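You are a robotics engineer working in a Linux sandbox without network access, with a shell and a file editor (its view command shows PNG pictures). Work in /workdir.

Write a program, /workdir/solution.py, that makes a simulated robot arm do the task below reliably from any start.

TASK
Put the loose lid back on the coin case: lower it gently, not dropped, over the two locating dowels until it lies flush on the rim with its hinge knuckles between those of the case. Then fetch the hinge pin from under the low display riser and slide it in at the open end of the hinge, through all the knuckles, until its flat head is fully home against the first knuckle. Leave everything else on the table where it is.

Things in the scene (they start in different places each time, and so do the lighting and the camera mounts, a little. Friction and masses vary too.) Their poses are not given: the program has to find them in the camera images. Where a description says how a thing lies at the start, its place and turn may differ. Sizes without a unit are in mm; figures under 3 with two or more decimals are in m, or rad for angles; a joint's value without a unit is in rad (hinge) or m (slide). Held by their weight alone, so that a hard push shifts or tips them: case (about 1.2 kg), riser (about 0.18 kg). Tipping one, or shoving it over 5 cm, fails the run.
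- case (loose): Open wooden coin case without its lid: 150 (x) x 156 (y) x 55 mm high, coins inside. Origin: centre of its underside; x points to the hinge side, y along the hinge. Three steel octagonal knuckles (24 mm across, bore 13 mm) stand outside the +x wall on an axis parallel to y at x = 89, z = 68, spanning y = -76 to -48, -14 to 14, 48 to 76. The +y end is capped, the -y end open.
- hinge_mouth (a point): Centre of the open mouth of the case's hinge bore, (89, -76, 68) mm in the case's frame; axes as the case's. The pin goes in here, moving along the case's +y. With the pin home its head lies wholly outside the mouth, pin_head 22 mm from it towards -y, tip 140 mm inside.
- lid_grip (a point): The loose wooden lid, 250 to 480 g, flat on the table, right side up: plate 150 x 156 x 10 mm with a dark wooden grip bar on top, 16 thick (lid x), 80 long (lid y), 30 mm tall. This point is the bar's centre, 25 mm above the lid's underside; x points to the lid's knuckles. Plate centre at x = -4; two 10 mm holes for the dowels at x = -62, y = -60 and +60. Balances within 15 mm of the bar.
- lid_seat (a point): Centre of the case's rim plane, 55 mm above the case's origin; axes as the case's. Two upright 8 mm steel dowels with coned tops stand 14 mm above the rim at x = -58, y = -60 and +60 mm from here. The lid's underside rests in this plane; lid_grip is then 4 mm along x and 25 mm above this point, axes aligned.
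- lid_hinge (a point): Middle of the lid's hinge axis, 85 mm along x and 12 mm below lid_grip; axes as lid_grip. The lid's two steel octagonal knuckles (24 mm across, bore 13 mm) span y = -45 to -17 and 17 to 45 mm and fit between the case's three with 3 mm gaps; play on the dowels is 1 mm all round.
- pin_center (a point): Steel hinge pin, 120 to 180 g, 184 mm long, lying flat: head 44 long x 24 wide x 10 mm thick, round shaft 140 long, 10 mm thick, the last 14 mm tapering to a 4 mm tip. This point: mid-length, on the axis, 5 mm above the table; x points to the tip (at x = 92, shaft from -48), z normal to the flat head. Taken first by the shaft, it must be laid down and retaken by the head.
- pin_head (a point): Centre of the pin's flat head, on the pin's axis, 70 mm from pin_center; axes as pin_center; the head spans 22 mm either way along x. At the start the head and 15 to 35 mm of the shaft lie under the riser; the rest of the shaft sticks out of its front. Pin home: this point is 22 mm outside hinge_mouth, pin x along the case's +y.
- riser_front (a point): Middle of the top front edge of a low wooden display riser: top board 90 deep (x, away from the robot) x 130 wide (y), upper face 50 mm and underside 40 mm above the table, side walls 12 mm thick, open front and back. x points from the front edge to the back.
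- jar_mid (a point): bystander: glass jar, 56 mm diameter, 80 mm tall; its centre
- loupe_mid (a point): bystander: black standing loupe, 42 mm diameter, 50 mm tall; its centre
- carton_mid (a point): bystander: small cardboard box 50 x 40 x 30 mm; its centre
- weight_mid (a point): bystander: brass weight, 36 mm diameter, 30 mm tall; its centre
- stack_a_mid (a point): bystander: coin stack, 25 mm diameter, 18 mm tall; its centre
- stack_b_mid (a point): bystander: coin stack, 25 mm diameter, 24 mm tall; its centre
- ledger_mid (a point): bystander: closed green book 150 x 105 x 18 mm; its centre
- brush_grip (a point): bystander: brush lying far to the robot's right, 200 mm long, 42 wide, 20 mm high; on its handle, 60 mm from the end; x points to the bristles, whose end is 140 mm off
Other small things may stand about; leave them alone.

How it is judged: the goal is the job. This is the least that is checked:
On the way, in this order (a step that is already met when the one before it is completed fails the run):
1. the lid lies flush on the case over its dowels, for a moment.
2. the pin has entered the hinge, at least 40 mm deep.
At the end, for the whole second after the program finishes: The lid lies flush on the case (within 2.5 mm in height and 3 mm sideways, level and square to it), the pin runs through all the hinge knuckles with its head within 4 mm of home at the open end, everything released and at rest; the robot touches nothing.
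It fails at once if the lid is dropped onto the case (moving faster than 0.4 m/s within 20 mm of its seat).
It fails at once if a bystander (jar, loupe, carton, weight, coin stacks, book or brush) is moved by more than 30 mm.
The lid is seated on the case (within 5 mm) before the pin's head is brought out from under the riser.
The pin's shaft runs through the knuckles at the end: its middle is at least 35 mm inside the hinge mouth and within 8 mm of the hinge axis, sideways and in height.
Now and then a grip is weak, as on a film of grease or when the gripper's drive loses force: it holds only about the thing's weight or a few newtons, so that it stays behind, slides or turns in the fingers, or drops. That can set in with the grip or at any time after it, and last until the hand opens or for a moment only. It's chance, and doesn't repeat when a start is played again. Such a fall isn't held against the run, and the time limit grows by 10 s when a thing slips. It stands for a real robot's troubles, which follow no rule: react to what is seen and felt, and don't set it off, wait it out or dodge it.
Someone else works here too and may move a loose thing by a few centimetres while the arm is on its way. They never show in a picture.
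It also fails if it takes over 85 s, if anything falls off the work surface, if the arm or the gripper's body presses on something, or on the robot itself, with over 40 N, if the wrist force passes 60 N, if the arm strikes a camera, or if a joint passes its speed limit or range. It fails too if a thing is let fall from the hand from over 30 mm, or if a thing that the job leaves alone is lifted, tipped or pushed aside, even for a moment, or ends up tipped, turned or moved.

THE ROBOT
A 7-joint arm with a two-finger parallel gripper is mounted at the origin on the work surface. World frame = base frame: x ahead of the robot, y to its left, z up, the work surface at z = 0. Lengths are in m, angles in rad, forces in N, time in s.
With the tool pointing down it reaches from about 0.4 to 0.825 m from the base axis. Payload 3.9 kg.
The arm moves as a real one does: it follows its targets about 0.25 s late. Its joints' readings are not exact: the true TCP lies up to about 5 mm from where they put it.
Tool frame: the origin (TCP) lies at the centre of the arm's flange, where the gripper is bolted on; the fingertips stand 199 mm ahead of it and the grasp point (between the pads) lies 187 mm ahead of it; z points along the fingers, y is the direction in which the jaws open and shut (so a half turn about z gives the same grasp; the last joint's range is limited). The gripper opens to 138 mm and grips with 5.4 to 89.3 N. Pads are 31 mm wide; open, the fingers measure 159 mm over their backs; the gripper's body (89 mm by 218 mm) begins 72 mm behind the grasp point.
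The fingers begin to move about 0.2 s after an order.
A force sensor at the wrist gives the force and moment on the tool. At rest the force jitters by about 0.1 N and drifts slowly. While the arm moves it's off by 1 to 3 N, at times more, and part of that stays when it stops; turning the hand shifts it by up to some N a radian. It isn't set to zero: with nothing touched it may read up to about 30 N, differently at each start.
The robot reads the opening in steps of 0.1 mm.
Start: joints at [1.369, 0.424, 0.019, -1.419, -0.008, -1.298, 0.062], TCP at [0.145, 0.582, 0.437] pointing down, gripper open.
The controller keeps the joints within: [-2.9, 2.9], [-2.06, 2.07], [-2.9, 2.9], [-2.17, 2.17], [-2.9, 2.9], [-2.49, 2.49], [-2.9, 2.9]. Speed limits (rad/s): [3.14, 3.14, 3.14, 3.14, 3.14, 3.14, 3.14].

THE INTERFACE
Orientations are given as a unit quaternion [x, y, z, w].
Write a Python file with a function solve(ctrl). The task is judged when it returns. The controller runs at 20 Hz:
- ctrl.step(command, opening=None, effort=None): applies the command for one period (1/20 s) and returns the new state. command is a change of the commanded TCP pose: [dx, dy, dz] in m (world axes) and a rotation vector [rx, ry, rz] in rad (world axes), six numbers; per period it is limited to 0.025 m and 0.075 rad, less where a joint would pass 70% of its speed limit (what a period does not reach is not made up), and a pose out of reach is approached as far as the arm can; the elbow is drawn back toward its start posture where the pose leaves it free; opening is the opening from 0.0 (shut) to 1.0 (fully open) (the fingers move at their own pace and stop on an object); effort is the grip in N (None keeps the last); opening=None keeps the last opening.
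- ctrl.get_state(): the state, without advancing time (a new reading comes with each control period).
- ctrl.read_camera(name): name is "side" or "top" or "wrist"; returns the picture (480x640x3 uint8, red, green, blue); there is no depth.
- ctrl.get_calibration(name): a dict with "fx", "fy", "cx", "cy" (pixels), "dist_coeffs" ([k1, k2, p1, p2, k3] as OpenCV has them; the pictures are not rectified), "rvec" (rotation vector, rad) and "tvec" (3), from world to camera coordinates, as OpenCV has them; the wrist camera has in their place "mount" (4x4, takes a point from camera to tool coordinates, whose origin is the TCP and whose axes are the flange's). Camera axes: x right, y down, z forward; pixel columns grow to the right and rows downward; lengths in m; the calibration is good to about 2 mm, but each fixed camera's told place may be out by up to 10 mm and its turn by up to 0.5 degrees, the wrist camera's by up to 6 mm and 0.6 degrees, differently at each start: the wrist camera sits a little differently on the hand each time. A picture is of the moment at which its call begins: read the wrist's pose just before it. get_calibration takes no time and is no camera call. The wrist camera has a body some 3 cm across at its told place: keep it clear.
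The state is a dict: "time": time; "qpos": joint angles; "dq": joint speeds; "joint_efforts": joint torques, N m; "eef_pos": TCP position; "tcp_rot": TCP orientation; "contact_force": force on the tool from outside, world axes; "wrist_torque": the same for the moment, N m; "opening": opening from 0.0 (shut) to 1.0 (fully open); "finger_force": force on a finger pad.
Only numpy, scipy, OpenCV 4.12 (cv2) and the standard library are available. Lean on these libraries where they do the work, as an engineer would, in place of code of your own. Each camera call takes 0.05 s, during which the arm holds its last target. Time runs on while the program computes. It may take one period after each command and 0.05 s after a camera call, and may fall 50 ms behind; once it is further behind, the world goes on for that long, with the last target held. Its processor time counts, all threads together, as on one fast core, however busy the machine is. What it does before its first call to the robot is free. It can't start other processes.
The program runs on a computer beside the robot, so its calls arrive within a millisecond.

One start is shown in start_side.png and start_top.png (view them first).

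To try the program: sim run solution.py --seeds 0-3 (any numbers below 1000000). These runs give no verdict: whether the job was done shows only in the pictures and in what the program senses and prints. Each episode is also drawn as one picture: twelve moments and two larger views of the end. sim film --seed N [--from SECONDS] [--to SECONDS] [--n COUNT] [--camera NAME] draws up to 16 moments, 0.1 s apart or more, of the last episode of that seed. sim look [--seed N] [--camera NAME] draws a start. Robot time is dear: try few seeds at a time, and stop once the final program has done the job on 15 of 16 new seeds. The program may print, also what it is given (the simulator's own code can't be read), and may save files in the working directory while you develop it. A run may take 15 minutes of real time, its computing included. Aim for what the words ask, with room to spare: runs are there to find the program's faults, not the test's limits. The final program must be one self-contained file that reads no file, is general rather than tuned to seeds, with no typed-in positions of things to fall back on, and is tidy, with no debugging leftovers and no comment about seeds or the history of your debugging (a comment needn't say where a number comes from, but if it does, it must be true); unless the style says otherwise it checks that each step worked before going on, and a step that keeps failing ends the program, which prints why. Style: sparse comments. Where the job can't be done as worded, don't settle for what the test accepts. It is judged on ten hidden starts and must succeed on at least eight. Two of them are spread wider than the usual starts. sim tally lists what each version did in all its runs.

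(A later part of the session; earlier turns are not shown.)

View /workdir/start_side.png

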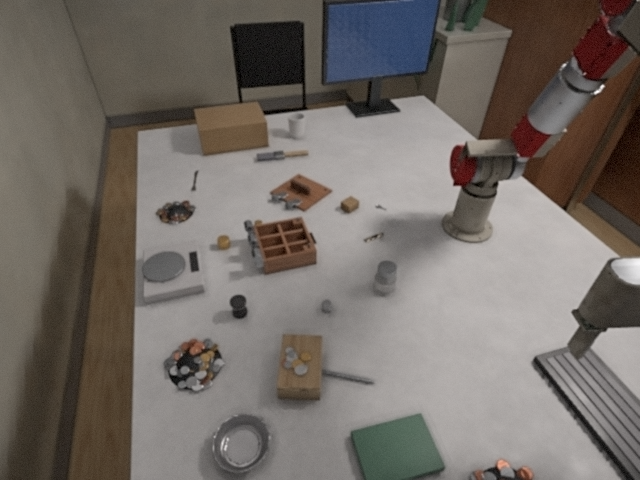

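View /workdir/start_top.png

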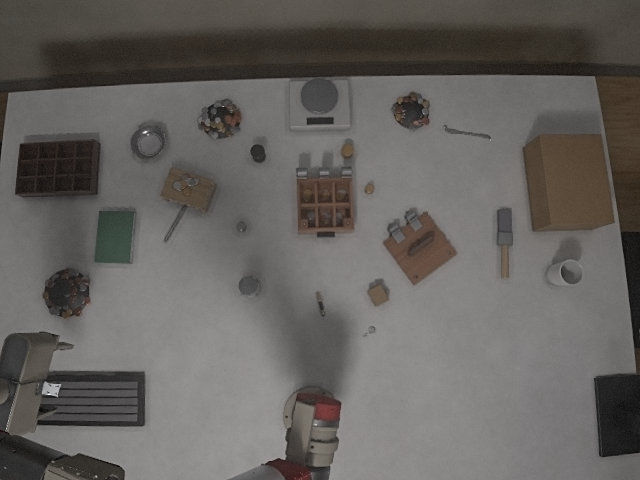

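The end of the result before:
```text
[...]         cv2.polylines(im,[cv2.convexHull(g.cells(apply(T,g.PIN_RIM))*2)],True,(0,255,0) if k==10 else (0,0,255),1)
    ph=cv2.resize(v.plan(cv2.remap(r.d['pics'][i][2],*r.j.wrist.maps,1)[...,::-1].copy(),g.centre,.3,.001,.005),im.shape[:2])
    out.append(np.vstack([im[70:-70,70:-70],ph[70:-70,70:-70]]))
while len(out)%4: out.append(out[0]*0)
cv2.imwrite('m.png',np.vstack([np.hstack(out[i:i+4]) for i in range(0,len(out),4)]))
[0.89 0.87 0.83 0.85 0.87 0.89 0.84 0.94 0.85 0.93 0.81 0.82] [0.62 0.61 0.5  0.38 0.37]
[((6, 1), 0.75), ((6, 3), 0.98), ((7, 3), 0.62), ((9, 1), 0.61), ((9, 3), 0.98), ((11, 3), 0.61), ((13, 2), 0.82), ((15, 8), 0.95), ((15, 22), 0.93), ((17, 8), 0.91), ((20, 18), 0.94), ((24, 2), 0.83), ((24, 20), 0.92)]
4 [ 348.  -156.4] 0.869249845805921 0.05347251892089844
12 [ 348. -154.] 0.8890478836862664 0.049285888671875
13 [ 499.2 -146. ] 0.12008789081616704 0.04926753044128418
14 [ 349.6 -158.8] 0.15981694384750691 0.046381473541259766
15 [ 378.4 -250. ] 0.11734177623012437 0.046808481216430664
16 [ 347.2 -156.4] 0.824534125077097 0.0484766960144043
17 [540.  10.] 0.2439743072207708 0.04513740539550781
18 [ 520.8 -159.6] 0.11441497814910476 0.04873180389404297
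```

```bash
cd /workdir && awk 'length>120' solution.py; grep -n "log(\|info" solution.py; python3 -m pyflakes solution.py; sed -n '/^# -* arm/,$p' solution.py | head -c 29000
```

```bash
cd /workdir && sed -n '/the pin on the table/,$p' solution.py
```

```text
177:        sample = sample[abs(np.log(sample[:, 0] / sample[:, 2])) < 0.22]
217:        slope = cv2.magnitude(*(cv2.Sobel(np.log(grey), -1, d, 1 - d, scale=1 / 8) for d in (0, 1)))
# ---------------------------------------------------------------- arm

FAST, BRISK, TURN_RATE = 0.40, 0.15, 1.3
FULL_OPENING = 138 * MM
FIRM, EASY, LIGHT = 80.0, 25.0, 5.4
MAX_HEADING = 2.6  # of the hand from the radial direction; the last joint ends soon after
START = pose(0.145, 0.582, 0.437, yaw=1.327) @ pose(tilt_x=np.pi)


def heading_margin(T):
    return MAX_HEADING - abs(wrap(np.arctan2(T[1, 0], T[0, 0]) - np.arctan2(T[1, 3], T[0, 3])))


class Arm:
    """Cartesian control of the hand frame; a goal is the six coords() of a pose."""

    def __init__(self, ctrl):
        self.ctrl = ctrl
        self.state = ctrl.get_state()
        self.sent = self.hand @ inv(FLANGE_HAND)
        if abs(offset(START, self.sent)).max() < 0.02:  # the first reading is a little off the first target
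            self.sent = START.copy()
        self.goal = coords(self.sent @ FLANGE_HAND)
        self.trim = np.zeros(6)
        self.wrenches = deque([self.wrench], maxlen=4)
        self.jaws = {}
        self.effort = FIRM
        self.held = None  # the gap, while something is gripped
        self.weak_steps = 0
        self.faltered = False  # the finger force has dipped since the grip began

    @property
    def hand(self):
        T = pose(*self.state["eef_pos"])
        T[:3, :3] = Rotation.from_quat(self.state["tcp_rot"]).as_matrix()
        return T @ FLANGE_HAND

    @property
    def gap(self):
        return self.state["opening"] * FULL_OPENING

    @property
    def wrench(self):
        return np.r_[self.state["contact_force"], self.state["wrist_torque"]]

    @property
    def mean_wrench(self):
        return np.mean(self.wrenches, axis=0)

    def step(self, goal):
        self.goal = goal
        flange = pose(*goal + self.trim) @ inv(FLANGE_HAND)
        shift = flange[:3, 3] - self.sent[:3, 3]
        turn = Rotation.from_matrix(flange[:3, :3] @ self.sent[:3, :3].T).as_rotvec()
        share = 1 / max(1, norm(shift) / 0.021, norm(turn) / 0.068)
        self.sent[:3, 3] += share * shift
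        self.sent[:3, :3] = Rotation.from_rotvec(share * turn).as_matrix() @ self.sent[:3, :3]
        self.state = self.ctrl.step(share * np.r_[shift, turn], **self.jaws)
        self.jaws = {}
        self.wrenches.append(self.wrench)

        weak = bool(self.held) and self.state["finger_force"] < 0.9 * self.effort
        self.weak_steps = self.weak_steps + 1 if weak else 0
        self.faltered |= weak
        if self.held and self.gap < self.held - 3 * MM:
            self.held = None
            raise Setback("the load has left the fingers")

    def wait(self, steps):
        for _ in range(steps):
            self.step(self.goal)

    def halt(self, back=(0, 0, 0)):
        """Take back the motion still under way and stay where the hand is now."""
        self.goal = coords(self.hand) + np.r_[back, 0, 0, 0]
        self.wait(6)

    def move(self, *targets, speed=FAST, limit=18.0, ramp=13, rest=4, heed_grip=True):
        """Go through the targets with rounded corners; stop on a bump or a failing grip.

        The default ramp, in periods, is about as long as one swing of the arm on its base joint."""
        path = [self.goal]
        for target in targets:
            end = coords(target)
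            way = end - path[-1]
            steps = int(max(norm(way[:3]) / speed, norm(way[3:]) / TURN_RATE) / PERIOD) + 1
            path.extend(np.linspace(path[-1], end, steps + 1)[1:])
        padded = np.pad(path, ((ramp - 2, ramp - 1 + rest), (0, 0)), mode="edge")
        unloaded = self.mean_wrench
        for goal in np.lib.stride_tricks.sliding_window_view(padded, ramp, axis=0).mean(-1):
            self.step(goal)
            push = (self.wrench - unloaded)[:3]
            push[2] = max(push[2], 0)  # taking up a load or leaving the table is no bump
            if norm(push) > limit:
                self.halt(3 * MM * push / norm(push))
                raise Setback(f"the hand met {norm(push):.0f} N on its way")
            if heed_grip and self.weak_steps > 2:
                raise Setback("the grip has gone weak")

    def catch_up(self):
        """Let the hand reach its goal; if it does not, the goal was out of reach and is given up."""
        for _ in range(8):
            if norm(self.goal[:3] - self.hand[:3, 3]) < 8 * MM:
                return
            self.wait(1)
        reached = coords(self.hand)
        self.trim += wrap(self.goal - reached)
        self.goal = reached

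    def steady(self, tolerance, sink=0.0):
        """Wait until the hand has stopped swaying sideways, sinking slowly by up to sink meanwhile.

        The joints stick for a while after a stop or a reversal; an error that outlasts that is trimmed away."""
        floor = self.goal[2] - sink
        errors = deque(maxlen=14)
        for _ in range(50):
            self.step(np.r_[self.goal[:2], max(self.goal[2] - 0.012 * PERIOD, floor), self.goal[3:]])
            error = self.goal - coords(self.hand)
            errors.append(np.r_[error[:2], error[2] * (sink == 0), error[3:5], wrap(error[5])])
            sizes = np.array(errors) * [1, 1, 0.5, 0.1, 0.1, 0.1]
            if len(errors) >= 5 and norm(sizes[-5:], axis=1).max() < tolerance:
                return
            if len(errors) == errors.maxlen and norm(sizes.mean(0)) > max(8 * norm(sizes.std(0)), 1.5 * MM):
                self.trim += np.mean(errors, axis=0)
                errors.clear()

    def touch_down(self, *legs, threshold=3.0):
        """Follow slow (position, speed) legs until something pushes up. Returns the hand's height there."""
        unloaded = self.mean_wrench
        for end, speed in legs:
            steps = int(norm(end - self.goal[:3]) / speed / PERIOD) + 1
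            for position in np.linspace(self.goal[:3], end, steps + 1)[1:]:
                self.step(np.r_[position, self.goal[3:]])
                if self.wrench[2] - unloaded[2] > threshold:
                    self.goal[2] = self.hand[2, 3]
                    return self.goal[2]
        return None

    def set_jaws(self, gap, effort=FIRM):
        self.effort = effort
        self.jaws = {"opening": min(gap / FULL_OPENING, 1.0), "effort": effort}

    def grip(self, width):
        """Close gently on a thing of that width. Returns the hand's pose as the pads met it."""
        start, gaps, met = self.gap, [], self.hand
        for count in range(1, 40):
            wanted = start - count * 4 * MM
            self.set_jaws(wanted if wanted > width - 6 * MM else 0)
            still_open = self.gap > width + 0.5 * MM
            self.wait(1)
            gaps.append(self.gap)
            met = self.hand if still_open else met
            if wanted < width - 26 * MM and gaps[-3] - gaps[-1] < 0.15 * MM:
                break
        if abs(self.gap - width) > 2.5 * MM:
            self.release(width + 16 * MM)
            raise Setback(f"the fingers closed to {gaps[-1] / MM:.1f} mm instead of {width / MM:.0f}")
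        self.held, self.faltered = self.gap, False
        return met

    def release(self, gap):
        self.held = None
        self.set_jaws(gap)
        self.wait(6)


# ---------------------------------------------------------------- room around the pin

class Ground:
    """Hazard maps of the table around a lying pin: 0 is bare, 1 clutter, 3 the riser, case or jar."""

    CELL, HALF = 2 * MM, 0.3
    PIN_RIM = np.vstack([box((-22, 0, 22), (-12, 12), [0]), box(range(32, 163, 13), (-5, 5), [0])])
    SHAFT_FINGERS = box((-16, 0, 16), (-26, -13, 13, 26), [0])
    HEAD_FINGERS = box((-22, -4, 14, 26), (-33, -16, 16, 33), [0])

    def __init__(self, view, pin, riser, case, jar):
        self.pin, self.centre = pin, (pin @ pose(0.1))[:2, 3]
        self.bar = np.c_[apply(case, box([4], (-40, 0, 40), [0])), np.ones(3)].T
        level = np.where(view.open, view.clutter(), 0.15).astype(np.float32)
        for known in (apply(pin, box((-29, 29), (-20, 20), (0, 10))), apply(pin, box((22, 172), (-13, 13), (0, 10))),
                      apply(riser, box((-52, 52), (-70, 70), (0, 50)))):
            cv2.fillConvexPoly(level, view.outline(known), 0)
        ground = view.plan(level + 1, self.centre, self.HALF, self.CELL, pin[2, 3] + 5 * MM) - 1
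        ground[ground < -0.01] = 0.15
        if jar is not None:
            cv2.circle(ground, self.cells(jar[:, 3]).tolist(), int(30 * MM / self.CELL), 3, -1)

        def hazard(*spans):
            image = ground.copy()
            for block in [apply(case, CASE_BLOCK), *(apply(riser, box((-45, 45), ys, [0])) for ys in spans)]:
                cv2.fillConvexPoly(image, cv2.convexHull(self.cells(block)), 3)
            return cv2.GaussianBlur(cv2.dilate(image, np.ones((5, 5))), (0, 0), 3.5)
        self.low, self.tall = hazard((53, 65), (-65, -53)), hazard((-65, 65))

    def cells(self, points):
        cells = np.round((points[..., :2] - self.centre + self.HALF) / self.CELL)
        return np.clip(cells, 0, 2 * self.HALF / self.CELL - 1).astype(np.int32)

    def worst(self, image, poses, points):
        cells = self.cells(np.swapaxes(poses @ np.c_[points, np.ones(len(points))].T, -1, -2))
        return image[cells[..., 1], cells[..., 0]].max(-1)

    def hand_hazard(self, hands, fingers):
        """Of the fingers on the table, and of the gripper's body, which is lower than the lid's bar."""
        bar = abs(inv(hands) @ self.bar)
        struck = ((bar[..., 0, :] < 58 * MM) & (bar[..., 1, :] < 118 * MM)).any(-1)
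        out_of_reach = abs(norm(hands[..., :2, 3], axis=-1) - 0.62) > 0.197
        return self.worst(self.tall, hands, fingers) + 3 * struck + 3 * out_of_reach

    def head_hazard(self, pin):
        """Of taking the pin by its head and lifting it, were it to lie so."""
        return (max(self.hand_hazard(pin, self.HEAD_FINGERS), self.worst(self.tall, pin, self.PIN_RIM))
                + 3 * (heading_margin(pin) < 0))

    def plan_draw(self):
        """Where to grip the shaft, and the pin's poses on a low path to a place with room at its head."""
        along = min(np.arange(45, 121, 5) * MM,
                    key=lambda x: self.hand_hazard(self.pin @ pose(x), self.SHAFT_FINGERS) + 4 * x)
        phase = np.linspace(0, 1, 11)[1:]
        best_cost, best_path = np.inf, None
        for pull, side, turn in sorted(product(np.arange(0, 131, 10) * MM, np.arange(-45, 46, 15) * MM,
                                               np.arange(-1.05, 1.06, 0.15)), key=self.effort):
            cost = self.effort((pull, side, turn))
            if cost > best_cost:
                break
            end = self.pin @ pose(pull, side, yaw=turn)
            hazard = self.head_hazard(end)
            if hazard > 1.05 or heading_margin(end) < 0.08:
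                continue
            for power in (1, 0.4, 2.5):
                path = np.array([self.pin @ pose(pull * s, side * s, yaw=turn * s ** power) for s in phase])
                total = (cost + 6 * hazard + self.worst(self.low, path, self.PIN_RIM).sum()
                         + self.hand_hazard(path @ pose(along), self.SHAFT_FINGERS).sum())
                if total < best_cost:
                    best_cost, best_path = total, path
        if best_path is None:
            raise Setback("there is no room to draw the pin out")
        return along, best_path

    @staticmethod
    def effort(move):
        return np.abs(move) @ [2, 8, 0.8]


# ---------------------------------------------------------------- the job

TRAVEL = 0.125  # fingertips above the jar and the seated lid's bar
SEAT = pose(z=55 * MM)
PIN_HOME = pose(89.3 * MM, -98 * MM, 63 * MM, yaw=np.pi / 2)
SHAFT_LENGTH = 140 * MM
QUARTER = np.pi / 2


def raised(T, height):
    return pose(z=height) @ T


def upright(T, z):
    return pose(T[0, 3], T[1, 3], z, yaw=coords(T)[5])


def shifted(A, B):
    """How far B lies from A, a turn counted at 80 mm from the middle."""
    d = offset(A, B)
    return norm(d[:3]) + 0.08 * norm(d[3:])


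class Job:
    def __init__(self, ctrl):
        self.arm = Arm(ctrl)
        self.top, self.wrist = Camera(ctrl, "top"), Camera(ctrl, "wrist")
        self.case = self.lid = self.lid_start = self.riser = self.pin = self.jar = None
        self.table = 0.0  # its height as the camera sees it
        self.felt_table = None  # and as the fingertips last met it
        self.head_is_free = self.pin_in_hinge = False

    def run(self):
        self.survey()
        self.attempt("calibrating the wrist camera", self.calibrate)
        self.look_for_jar()
        self.attempt("seating the lid", self.seat_lid)
        gap = self.attempt("fitting the pin", self.fit_pin, 5)
        print(f"Done: the lid is seated and the pin's head is {abs(gap) / MM:.1f} mm from home.")

    def attempt(self, what, action, tries=4):
        for _ in range(tries):
            try:
                return action()
            except Setback as setback:
                print(f"{self.arm.state['time']:.1f} s, {what}: {setback}")
                if self.arm.held:
                    raise Failure("the load could not be put down") from setback
        raise Failure(f"{what} went wrong {tries} times")

    # ------------------------------------------------------------ looking

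    def look(self):
        arm = self.arm
        arm.catch_up()
        arm.state = arm.ctrl.get_state()
        view = self.wrist.shoot(arm.hand)
        view.open[378:] = 0
        half = arm.gap / 2 / MM
        for side in (-1, 1):
            view.hide(apply(view.base, box((-18, 17), (side * (half - 1), side * (half + 14)), (-3, 100))))
        return view

    def locate(self, view, thing, guess, freedom=LEVEL):
        fit = view.refit(thing, guess, freedom)
        if fit.share < 0.6:
            raise Setback(f"the {thing.name} is not to be seen where expected")
        return fit

    def travel(self, target, height=TRAVEL, **options):
        """Rise clear of everything, cross over and come down to the target."""
        here = pose(*self.arm.goal)
        clear = [raised(T, height - T[2, 3]) for T in (here, target) if T[2, 3] < height - 0.01]
        self.arm.move(*clear, target, **options)

    def open_hand(self):
        """Rise until the fingertips are clear of everything, then open fully."""
        if self.arm.goal[2] < 0.1:
            self.arm.move(upright(pose(*self.arm.goal), 0.11), speed=0.3, ramp=6, rest=0)
        self.arm.set_jaws(FULL_OPENING)

    def over(self, T, heading, height):
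        """Hand pose that puts the wrist camera above T, with T well inside its picture."""
        return pose(T[0, 3], T[1, 3], height, yaw=heading) @ pose(-40 * MM, -self.wrist.mount[1, 3])

    def survey(self):
        view = self.top.shoot()
        found = []
        for thing, turn in ((LID, 180), (CASE, 60), (RISER, 84)):
            T, _ = view.search(thing, np.array([0.58, 0]), (0.27, 0.58), np.radians(np.arange(-turn, turn + 1, 12)))
            fit = view.fit(thing, T, spans=(5, 3))
            if fit.share < 0.5:
                raise Failure(f"the top camera does not show the {thing.name}")
            view.erase(apply(fit.pose, box((-80, 80), (-82, 82), (0, thing.height))))
            found.append(fit.pose)
        self.lid, self.case, self.riser = found
        if self.riser[:2, 0] @ self.riser[:2, 3] < 0:
            self.riser = self.riser @ pose(yaw=np.pi)
        self.pin = self.riser @ pose(2 * MM, yaw=np.pi)

    def calibrate(self):
        """Correct the wrist camera's mount from views of the case at several headings."""
        shots = []
        for turn, height in ((QUARTER, 0.21), (0.25, 0.15), (-1.1, 0.20)):
            self.travel(self.over(self.case, coords(self.case)[5] + turn, height))
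            view = self.look()
            fit = self.locate(view, CASE, self.case)
            shots.append((view, fit))
            self.case = upright(fit.pose, 0)

        mount_doubt = np.array([3, 3, 3, 5, 5, 5]) * MM
        case_doubt = np.array([100, 100, 2.5, 4, 4, 500]) * MM

        def misfit(v):
            mount, case = self.wrist.mount @ pose(*v[:6] * mount_doubt), self.case @ pose(*v[6:] * case_doubt)
            return np.concatenate([((view.project(apply(case, fit.points), view.base @ mount) - fit.pixels)
                                    * fit.normals).sum(1) for view, fit in shots])
        v = least_squares(lambda v: np.r_[misfit(v), v], np.zeros(12), method="lm").x
        if misfit(v).std() > 0.7 or abs(v).max() > 4:
            raise Setback("the views of the case disagree")
        self.wrist.mount = self.wrist.mount @ pose(*v[:6] * mount_doubt)
        self.case = self.case @ pose(*v[6:] * case_doubt)
        self.table = self.case[2, 3]

    def look_for_jar(self):
        """The jar is the one thing tall enough to bar the pin's way to the hinge."""
        self.travel(upright(self.case @ pose(70 * MM, -170 * MM, yaw=-QUARTER), 0.22))
        view = self.look()
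        view.hide(apply(self.case, CASE_BLOCK))
        self.spot_jar(view, (self.case @ pose(89 * MM, -200 * MM))[:2, 3], (0.12, 0.17))

    def spot_jar(self, view, centre, half):
        """Note the jar if its cap shows around there; the glass itself hardly does."""
        centre, score = view.find_disc(24 * MM, centre, half, self.table + 80 * MM)
        if score > 0.7:
            self.jar = pose(*centre)

    # ------------------------------------------------------------ the lid

    def seat_lid(self):
        self.find_lid()
        if not self.lid_is_seated():
            self.carry_lid()
            self.find_lid()
        if self.lid_is_seated() and self.jar_clearance() < 3 * MM:
            self.turn_case()
            self.find_lid()
        if not self.lid_is_seated():
            raise Setback("the lid does not lie flush")
        if self.jar_clearance() < 3 * MM:
            raise Setback("the jar is still in the pin's way")
        self.case = upright(self.lid, self.table)

    def carry_lid(self):
        held = self.take_lid()
        if self.lid_start is None:
            self.lid_start = self.lid
        try:
            self.place_lid(held)
        except Setback:
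            try:
                if self.arm.held:
                    self.put_lid_back(held)
            finally:
                self.lid = upright(self.arm.hand @ held, self.table)
            raise

    def lid_is_seated(self):
        """Level at the rim's height it must be on the dowels, even if the case has been nudged."""
        d = offset(self.case @ SEAT, self.lid)
        on_brackets = d[0] > 0 and d[4] < -0.005
        return (norm(d[:2]) < 0.06 and abs(d[5]) < 0.5
                and abs(d[2]) < 2 * MM and norm(d[3:5]) < 0.03 and not on_brackets)

    def bar_grasp(self):
        """The hand's pose on the lid, whichever way round needs the least turning."""
        def turning(grasp):
            pick, place = self.lid @ grasp, self.case @ grasp
            yaws = [self.arm.goal[5], coords(pick)[5], coords(place)[5]]
            return abs(np.diff(yaws)).sum() + 100 * (heading_margin(pick) < 0.15)
        return min((pose(4 * MM, 0, 18 * MM, yaw=yaw) for yaw in (QUARTER, -QUARTER)), key=turning)

    def find_lid(self):
        self.open_hand()
        heading = coords(self.lid @ self.bar_grasp())[5]
        self.travel(self.over(self.lid, heading, max(self.lid[2, 3] + 0.09, TRAVEL)))
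        fit = self.look().refit(LID, self.lid, ANY_WAY)
        if fit.share < 0.85:
            self.travel(self.over(self.lid, heading, 0.24))
            view = self.look()
            for z in (0, 0.03, 0.06):
                found, _ = view.search(LID, self.lid[:2, 3], 0.14, np.radians(np.arange(0, 360, 12)), self.table + z)
                fit = max(fit, view.fit(LID, found, ANY_WAY, (16, 12, 7, 3)), key=lambda f: f.share)
                if fit.share > 0.85:
                    break
        if fit.share < 0.55:
            raise Setback("the lid is not to be seen")
        self.lid = fit.pose

    def take_lid(self):
        """Grip the bar. Returns the lid's pose in the hand."""
        arm = self.arm
        grasp = self.bar_grasp()
        for _ in range(4):
            if norm(coords(self.lid)[3:5]) < 0.03:
                self.lid = upright(self.lid, self.lid[2, 3])
            above = self.lid @ pose(z=34 * MM) @ grasp
            arm.set_jaws(60 * MM)
            if abs(arm.goal[5] - coords(above)[5]) > 0.5 or norm(arm.goal[:2] - above[:2, 3]) > 0.07:
                self.travel(above)
            else:
                arm.move(above, speed=0.25)
            planned, self.lid = self.lid, self.locate(self.look(), LID, self.lid, LEVEL).pose
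            if shifted(planned, self.lid) < 8 * MM:
                break
        else:
            raise Setback("the lid does not keep still")
        arm.set_jaws(36 * MM)
        arm.move(self.lid @ grasp, speed=0.07, limit=8, ramp=6, rest=2)
        return inv(arm.grip(16 * MM)) @ self.lid

    def held_lid(self, view, held):
        fit = view.fit(LID, view.base @ held, ANY_WAY)
        d = offset(view.base @ held, fit.pose)
        if fit.share < 0.55 or norm(d[:3]) > 6 * MM or norm(d[3:]) > 0.05:
            raise Setback("the lid has slipped in the fingers")
        if norm(d[3:5]) < 0.02:
            fit = view.fit(LID, view.base @ held, LEVEL, (7, 3))
        return inv(view.base) @ fit.pose

    def place_lid(self, held):
        arm = self.arm
        carry = 0.135
        for _ in range(3):
            arm.move(upright(arm.hand @ held, self.table + carry) @ inv(held), speed=0.25, ramp=8, rest=2)
            held = self.held_lid(self.look(), held)
            for _ in range(4):
                arm.move(raised(self.case, carry) @ inv(held) @ pose(-55 * MM), speed=0.3)
                view = self.look()
                held = self.held_lid(view, held)
                view.hide(apply(view.base @ held, box((-77, 77), (-80, 80), (0, 10))))
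                for y in (-47, 15):
                    view.hide(apply(view.base @ held, box((70, 104), (y, y + 32), (0, 27))))
                planned, self.case = self.case, self.locate(view, CASE, self.case, ON_TABLE).pose
                if shifted(planned, self.case) < 8 * MM:
                    break
            if self.lower_lid(self.case @ SEAT @ inv(held)):
                return
        raise Setback("the lid does not go down onto the rim")

    def lower_lid(self, seat):
        """Lower the hand to the seat, and let go if that is where the lid meets the case."""
        arm = self.arm
        arm.move(raised(seat, 44 * MM), speed=0.1, rest=0)
        arm.steady(0.9 * MM, 16 * MM)
        # The knuckles' brackets stand proud of the rim, so the lid is drawn back against its dowels.
        x, z = self.case[:3, 0] * MM, np.array([0, 0, MM])
        contact = arm.touch_down((seat[:3, 3] + 11 * z - 0.7 * x, 0.018), (seat[:3, 3] + 3 * z - 1.8 * x, 0.014),
                                 (seat[:3, 3] - 5 * z - 1.8 * x, 0.008), threshold=4)
        if contact is None or contact > seat[2, 3] + 2 * MM:
            return False
        arm.release(50 * MM)
        self.lid = self.case @ SEAT
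        arm.move(raised(seat, 30 * MM), speed=0.2, ramp=4, rest=0, limit=25)
        return True

    def put_lid_back(self, held):
        """Set a badly held lid down on the table where it was first taken."""
        arm = self.arm
        place = self.lid_start @ inv(held)
        if norm(arm.goal[:2] - place[:2, 3]) > 0.015:
            self.travel(raised(place, 55 * MM), 0.16, speed=0.2, heed_grip=False)
        else:
            arm.move(upright(place, min(arm.goal[2], place[2, 3] + 55 * MM)), speed=0.2, ramp=5, heed_grip=False)
        arm.touch_down((raised(place, -5 * MM)[:3, 3], 0.02))
        arm.held = None
        arm.set_jaws(0, LIGHT)
        arm.wait(6)
        arm.touch_down((np.r_[arm.goal[:2], min(arm.goal[2], place[2, 3] + 8 * MM)], 0.025), threshold=8)
        arm.release(45 * MM)

    def jar_clearance(self, turn=0.0):
        """Room between the jar and the fingers on their way to the hinge, were the closed case so turned."""
        if self.jar is None:
            return np.inf
        x, y = offset(self.lid @ pose(yaw=turn) @ PIN_HOME, self.jar)[:2]
        return np.hypot(x - np.clip(x, -190 * MM, 15 * MM), y) - 55 * MM

    def turn_case(self):
        """Turn the closed case on the spot by its bar, just enough for the pin to pass the jar."""
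        turns = [turn for turn in np.arange(-0.45, 0.46, 0.01) if self.jar_clearance(turn) > 9 * MM]
        if not turns:
            raise Failure("the jar bars the pin's way to the hinge")
        turn = min(turns, key=abs)
        print(f"The jar is in the pin's way: turning the case by {np.degrees(turn):.0f} degrees.")
        held = self.take_lid()
        # Going a little too far and back leaves the lid in the middle of its play on the dowels.
        angles = np.sign(turn) * np.r_[0:abs(turn) + 0.021:0.01, abs(turn) + 0.02:abs(turn):-0.004]
        try:
            self.arm.move(*(self.lid @ pose(yaw=angle) @ inv(held) for angle in angles), ramp=4, heed_grip=False)
        finally:
            self.lid = self.arm.hand @ held
            self.case = upright(self.lid, self.table)
            self.arm.release(50 * MM)

    # ------------------------------------------------------------ the pin on the table

    def fit_pin(self):
        held = self.retake_head() if self.pin_in_hinge else self.fetch_pin()
        try:
            self.insert_pin(held if self.pin_in_hinge else self.bring_pin(held))
        except Setback:
            try:
                if self.arm.held:
                    self.put_pin_back(held)
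            finally:
                if not self.pin_in_hinge:
                    self.pin = upright(self.arm.hand @ held, self.table)
            raise
        gap = -self.find_head()[0]
        if gap > 2 * MM:
            raise Setback(f"the pin's head is {gap / MM:.0f} mm short of home")
        return gap

    def fetch_pin(self):
        """Get the pin gripped by its head. Returns its pose in the hand."""
        if not self.head_is_free:
            above = self.pin @ pose(0.12, yaw=np.pi)
            if heading_margin(above) < heading_margin(self.pin) - 1:
                above = self.pin @ pose(0.07)
            ground = self.find_pin(upright(above, 0.25))
            if ground.head_hazard(self.pin) > 0.5:
                self.draw_pin(*ground.plan_draw())
        self.head_is_free = False
        for _ in range(3):
            planned = self.pin
            if self.find_pin(upright(self.pin @ pose(45 * MM), TRAVEL)).head_hazard(self.pin) > 1.3:
                raise Setback("the pin's head is not free to be taken")
            if shifted(planned, self.pin) < 20 * MM:
                break
        self.reach_to_table(self.pin @ pose(-3 * MM), 44 * MM)
        hand = self.arm.grip(24 * MM)
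        self.pin = upright(hand @ pose(offset(hand, self.pin)[0]), self.felt_table)
        return inv(hand) @ self.pin

    def find_pin(self, viewpoint):
        """Look for the pin from there, first where it is expected. Returns the ground around it."""
        self.open_hand()
        self.travel(viewpoint, min(TRAVEL, viewpoint[2, 3] + 0.02))
        view = self.look()
        view.hide(apply(self.case, CASE_BLOCK))
        x, y = offset(view.base, self.riser)[:2]
        if 0 < x < 0.15 and abs(y) < 0.15:
            riser = view.refit(RISER, self.riser, LEVEL)
            if riser.share > 0.7:
                self.riser = riser.pose
        view.hide(apply(self.riser, RISER_BLOCK))
        middle = (self.pin @ pose(70 * MM))[:2, 3]
        for reach, turn in ((0.09, 0.36), (0.19, np.pi)):
            yaws = coords(self.pin)[5] + np.arange(-turn, turn + 0.01, 0.06)
            matches = [view.search(part, middle, reach, yaws, self.table) for part in (PIN, SHAFT)]
            aligned = [(*view.align(PIN, found, *LYING_SCANS), likeness) for found, likeness in matches]
            pin, score, likeness = max(aligned, key=lambda match: match[1] + match[2] / 2)
            if likeness > 0.55 and score > 0.33:
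                self.pin = pin
                self.spot_jar(view, (pin @ pose(0.13))[:2, 3], 0.16)
                return Ground(view, pin, self.riser, self.case, self.jar)
        raise Setback("the pin is not to be seen")

    def reach_to_table(self, T, gap):
        """Put the fingers astride T, feel for the table and stop just above it."""
        arm = self.arm
        floor, doubt = (self.table, 7 * MM) if self.felt_table is None else (self.felt_table, 4 * MM)
        arm.set_jaws(gap)
        arm.move(upright(T, 0.088), upright(T, floor + 21 * MM), speed=BRISK, limit=8, rest=0)
        arm.steady(3.5 * MM, 7 * MM)
        unloaded = arm.mean_wrench[2]
        contact = arm.touch_down((np.r_[T[:2, 3], floor + doubt], 0.022), (np.r_[T[:2, 3], floor - 2 * doubt], 0.009))
        if contact is None or contact > floor + doubt:
            arm.halt((0, 0, 3 * MM))
            raise Setback("the fingertips do not reach the tab
```

```text
    # ------------------------------------------------------------ the pin on the table

    def fit_pin(self):
        held = self.retake_head() if self.pin_in_hinge else self.fetch_pin()
        try:
            self.insert_pin(held if self.pin_in_hinge else self.bring_pin(held))
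        except Setback:
            try:
                if self.arm.held:
                    self.put_pin_back(held)
            finally:
                if not self.pin_in_hinge:
                    self.pin = upright(self.arm.hand @ held, self.table)
            raise
        gap = -self.find_head()[0]
        if gap > 2 * MM:
            raise Setback(f"the pin's head is {gap / MM:.0f} mm short of home")
        return gap

    def fetch_pin(self):
        """Get the pin gripped by its head. Returns its pose in the hand."""
        if not self.head_is_free:
            above = self.pin @ pose(0.12, yaw=np.pi)
            if heading_margin(above) < heading_margin(self.pin) - 1:
                above = self.pin @ pose(0.07)
            ground = self.find_pin(upright(above, 0.25))
            if ground.head_hazard(self.pin) > 0.5:
                self.draw_pin(*ground.plan_draw())
        self.head_is_free = False
        for _ in range(3):
            planned = self.pin
            if self.find_pin(upright(self.pin @ pose(45 * MM), TRAVEL)).head_hazard(self.pin) > 1.3:
                raise Setback("the pin's head is not free to be taken")
            if shifted(planned, self.pin) < 20 * MM:
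                break
        self.reach_to_table(self.pin @ pose(-3 * MM), 44 * MM)
        hand = self.arm.grip(24 * MM)
        self.pin = upright(hand @ pose(offset(hand, self.pin)[0]), self.felt_table)
        return inv(hand) @ self.pin

    def find_pin(self, viewpoint):
        """Look for the pin from there, first where it is expected. Returns the ground around it."""
        self.open_hand()
        self.travel(viewpoint, min(TRAVEL, viewpoint[2, 3] + 0.02))
        view = self.look()
        view.hide(apply(self.case, CASE_BLOCK))
        x, y = offset(view.base, self.riser)[:2]
        if 0 < x < 0.15 and abs(y) < 0.15:
            riser = view.refit(RISER, self.riser, LEVEL)
            if riser.share > 0.7:
                self.riser = riser.pose
        view.hide(apply(self.riser, RISER_BLOCK))
        middle = (self.pin @ pose(70 * MM))[:2, 3]
        for reach, turn in ((0.09, 0.36), (0.19, np.pi)):
            yaws = coords(self.pin)[5] + np.arange(-turn, turn + 0.01, 0.06)
            matches = [view.search(part, middle, reach, yaws, self.table) for part in (PIN, SHAFT)]
            aligned = [(*view.align(PIN, found, *LYING_SCANS), likeness) for found, likeness in matches]
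            pin, score, likeness = max(aligned, key=lambda match: match[1] + match[2] / 2)
            if likeness > 0.55 and score > 0.33:
                self.pin = pin
                self.spot_jar(view, (pin @ pose(0.13))[:2, 3], 0.16)
                return Ground(view, pin, self.riser, self.case, self.jar)
        raise Setback("the pin is not to be seen")

    def reach_to_table(self, T, gap):
        """Put the fingers astride T, feel for the table and stop just above it."""
        arm = self.arm
        floor, doubt = (self.table, 7 * MM) if self.felt_table is None else (self.felt_table, 4 * MM)
        arm.set_jaws(gap)
        arm.move(upright(T, 0.088), upright(T, floor + 21 * MM), speed=BRISK, limit=8, rest=0)
        arm.steady(3.5 * MM, 7 * MM)
        unloaded = arm.mean_wrench[2]
        contact = arm.touch_down((np.r_[T[:2, 3], floor + doubt], 0.022), (np.r_[T[:2, 3], floor - 2 * doubt], 0.009))
        if contact is None or contact > floor + doubt:
            arm.halt((0, 0, 3 * MM))
            raise Setback("the fingertips do not reach the table beside the pin")
        self.felt_table = contact
        arm.goal[2] = contact + 3.5 * MM  # more than is wanted, to get the joints unstuck
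        for _ in range(10):
            arm.wait(1)
            if arm.wrench[2] - unloaded < 2.5:
                break
        arm.goal[2] = contact + 1.5 * MM

    def draw_pin(self, along, path):
        """Take the pin by its shaft, lead it along the path just off the table and lay it down."""
        arm = self.arm
        planned, grasp = self.pin, pose(along, yaw=np.pi)
        self.find_pin(upright(planned @ grasp, 0.105))
        if shifted(planned, self.pin) > 15 * MM:
            raise Setback("the pin has been moved")
        self.reach_to_table(self.pin @ grasp, 30 * MM)
        arm.grip(10 * MM)
        z = arm.goal[2]
        try:
            arm.move(*(upright(T @ grasp, z + 7 * MM) for T in (planned, *path)),
                     speed=0.12, limit=14, ramp=8, rest=0)
        finally:
            self.pin = upright(pose(*arm.goal) @ inv(grasp), self.table)
            self.lay_down(upright(pose(*arm.goal), z + 1 * MM), 26 * MM)

    def lay_down(self, place, gap):
        try:
            self.arm.move(place, speed=0.025, limit=12, ramp=3, heed_grip=False)
        finally:
            self.arm.release(gap)

    def put_pin_back(self, held):
        """Lay a badly held pin where it was taken: on an arc about its tip's place, whatever its droop."""
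        arm = self.arm
        place = self.pin @ inv(held)
        if norm(arm.goal[:2] - place[:2, 3]) > 0.02:
            arc = [place @ pose(0.162 * (1 - np.cos(a)), 0, 0.162 * np.sin(a)) for a in np.arange(1.2, 0.15, -0.1)]
            self.travel(arc[0], 0.2, speed=0.3, rest=0, heed_grip=False)
            arm.move(*arc, speed=BRISK, limit=25, rest=0, heed_grip=False)
        arm.move(raised(place, 10 * MM), speed=0.08, limit=25, ramp=5, rest=0, heed_grip=False)
        self.lay_down(raised(place, 2 * MM), 44 * MM)
        self.head_is_free = True

    # ------------------------------------------------------------ the pin in the hand and in the hinge

    def held_pin(self, view, expected, tolerance=0.7 * MM):
        """The pin's pose in the hand. The camera sits to one side, so a droop shows as a sideways swing."""
        pin, score = view.align(PIN, view.base @ expected, *HELD_SCANS)
        seen = inv(view.base) @ pin
        swing = offset(expected @ pose(0.12), seen @ pose(0.12))[1]
        if self.arm.faltered or score < 0.33 or abs(swing) > tolerance:
            raise Setback("the pin has slipped in the fingers")
        return seen

    def locate_hinge(self, view):
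        """The closed case shows only its lid, so follow that."""
        lid = self.locate(view, LID, self.lid, ON_TABLE).pose
        self.case, self.lid = upright(lid, self.table), lid

    def pin_home(self):
        return upright(self.case @ PIN_HOME, self.felt_table + PIN_HOME[2, 3])

    def bring_pin(self, held):
        """Carry the pin over the case for a last look at it, then onto the hinge's axis."""
        arm = self.arm
        arm.move(raised(pose(*arm.goal), 50 * MM), speed=0.12, ramp=6, rest=3)
        seen = self.held_pin(self.look(), held, 4.5 * MM)
        for _ in range(3):
            planned = self.lid
            self.travel(upright(self.lid @ pose(45 * MM, -60 * MM, yaw=QUARTER), 0.155), 0.14, speed=0.3)
            view = self.look()
            seen = self.held_pin(view, seen)
            view.hide(apply(view.base @ held, box((-24, 165), (-8, 8), (0, 10))))
            self.locate_hinge(view)
            if shifted(planned, self.lid) < 10 * MM:
                break
        start = self.pin_home() @ pose(-SHAFT_LENGTH - 26 * MM) @ inv(seen)
        arm.move(raised(start, 0.06), start, speed=0.2)
        arm.steady(1.5 * MM)
        last = self.held_pin(self.look(), seen)
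        return seen @ pose(*offset(seen, last) / 2)

    def slide_pin(self, line, held):
        """Push the pin along the line until it is home or stopped, yielding to loads from the side."""
        arm = self.arm
        x = offset(line, pose(*arm.goal) @ held)[0]
        unloaded, speed = arm.mean_wrench, 0.005
        entering, ending = x < -SHAFT_LENGTH, False
        while x < 2.5 * MM:
            x += speed * PERIOD
            arm.step(coords(line @ pose(x) @ inv(held)))
            depth = SHAFT_LENGTH + offset(line, arm.hand @ held)[0]
            if depth < -7 * MM or (depth > SHAFT_LENGTH - 4 * MM and not ending):
                unloaded, ending = arm.mean_wrench, depth > 0
            force, moment = (arm.mean_wrench - unloaded).reshape(2, 3) @ line[:3, :3]
            if depth < 0 and arm.faltered:
                raise Setback("the grip has gone weak")
            if entering and depth > 15 * MM:  # a drooping pin could pass under the knuckle unfelt
                entering = arm.faltered = False
                self.held_pin(self.look(), held, 1.2 * MM)
            limit = 0.8 if depth < 25 * MM or ending else 1.6
            if (-force[0] > limit and moment[1] > 0.1) or norm(force) > 10:
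                if not ending:
                    arm.halt(-line[:3, 0] * MM)
                break
            # The moment gives the sideways force with less noise than the force reading does.
            side = np.array([moment[0] / FLANGE_HAND[2, 3], force[2]])
            slack = np.array([0.25, 0.7])
            line = line @ pose(0, *np.clip(1.5 * (side - np.clip(side, -slack, slack)), -3, 3) * MM * PERIOD)
            wanted = 0.022 if depth < 20 * MM else 0.04 if x < -8 * MM else 0.007
            speed += np.clip(wanted - speed, -0.012, 0.004)
        arm.wait(3)
        return line

    def insert_pin(self, held):
        """Slide the pin in and let go of it; if it goes astray, draw it back out."""
        arm = self.arm
        line = self.pin_home()
        try:
            for _ in range(3):
                line = self.slide_pin(line, held)
                x, aside = offset(line, arm.hand @ held)[:2]
                if x > -40 * MM:
                    self.locate_hinge(self.look())
                    x, aside = offset(self.pin_home(), arm.hand @ held)[:2]
                if x < 25 * MM - SHAFT_LENGTH or abs(aside) > 4 * MM:
                    raise Setback("the pin does not enter the hinge")
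                if x > -1.5 * MM:
                    break
                line = pose(*arm.goal) @ held @ pose(-x)
                arm.set_jaws(0, EASY)  # lets a wedged pin turn in the fingers
            if x < -5 * MM:
                raise Setback("the pin jams in the hinge")
        except Setback:
            self.pin_in_hinge = not arm.held and offset(line, arm.hand @ held)[0] > 25 * MM - SHAFT_LENGTH
            if arm.held:
                arm.move(line @ pose(-SHAFT_LENGTH - 20 * MM) @ inv(held), speed=0.07, ramp=6, heed_grip=False)
            raise
        self.pin_in_hinge = True
        arm.goal[:3] -= 7 * MM * line[:3, 0]  # or the arm would spring forward as the fingers open
        arm.release(32 * MM)

    def find_head(self):
        """Where the head of the pin in the hinge is, along and across the hinge from its home."""
        self.open_hand()
        self.arm.move(upright(self.lid @ pose(55 * MM, -105 * MM, yaw=QUARTER), 0.19))
        view = self.look()
        self.locate_hinge(view)
        home = self.case @ PIN_HOME
        places = np.array([pose(x, y) for x in np.arange(-120, 2.1, 0.5) * MM for y in np.arange(-4, 4.1, 1) * MM])
        head, score = view.align(HEAD, home, places)
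        if score < 0.3:
            self.pin_in_hinge, self.pin = False, upright(home @ pose(-0.1), self.table)
            raise Setback("the pin is not in the hinge")
        return offset(home, head)[:2]

    def retake_head(self):
        """Grip the head of a pin that is part of the way in. Returns the pin's pose in the hand."""
        arm = self.arm
        x, y = self.find_head()
        # Overhanging, the pin hangs in the bore's play with its head low.
        sag = 3 * MM / max(SHAFT_LENGTH + x - 10 * MM, 28 * MM) if x < -25 * MM else 0
        pin = self.pin_home() @ pose(22 * MM, y, -1.5 * MM, tilt_y=-sag) @ pose(x - 22 * MM)
        grasp = pin @ pose(-4 * MM)
        arm.set_jaws(40 * MM)
        arm.move(raised(grasp, 0.06), raised(grasp, 0.016), speed=BRISK, limit=8, rest=2)
        arm.steady(2 * MM)
        arm.move(grasp, speed=0.025, limit=5)
        held = inv(arm.grip(24 * MM)) @ pin
        arm.set_jaws(0, EASY)
        try:
            arm.move(self.pin_home() @ pose(x) @ inv(held), speed=0.02, limit=10)
        except Setback:
            arm.release(34 * MM)
            raise
        return held


def solve(ctrl):
    try:
        Job(ctrl).run()
    except Failure as failure:
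        print(f"Stopped: {failure}.")
```

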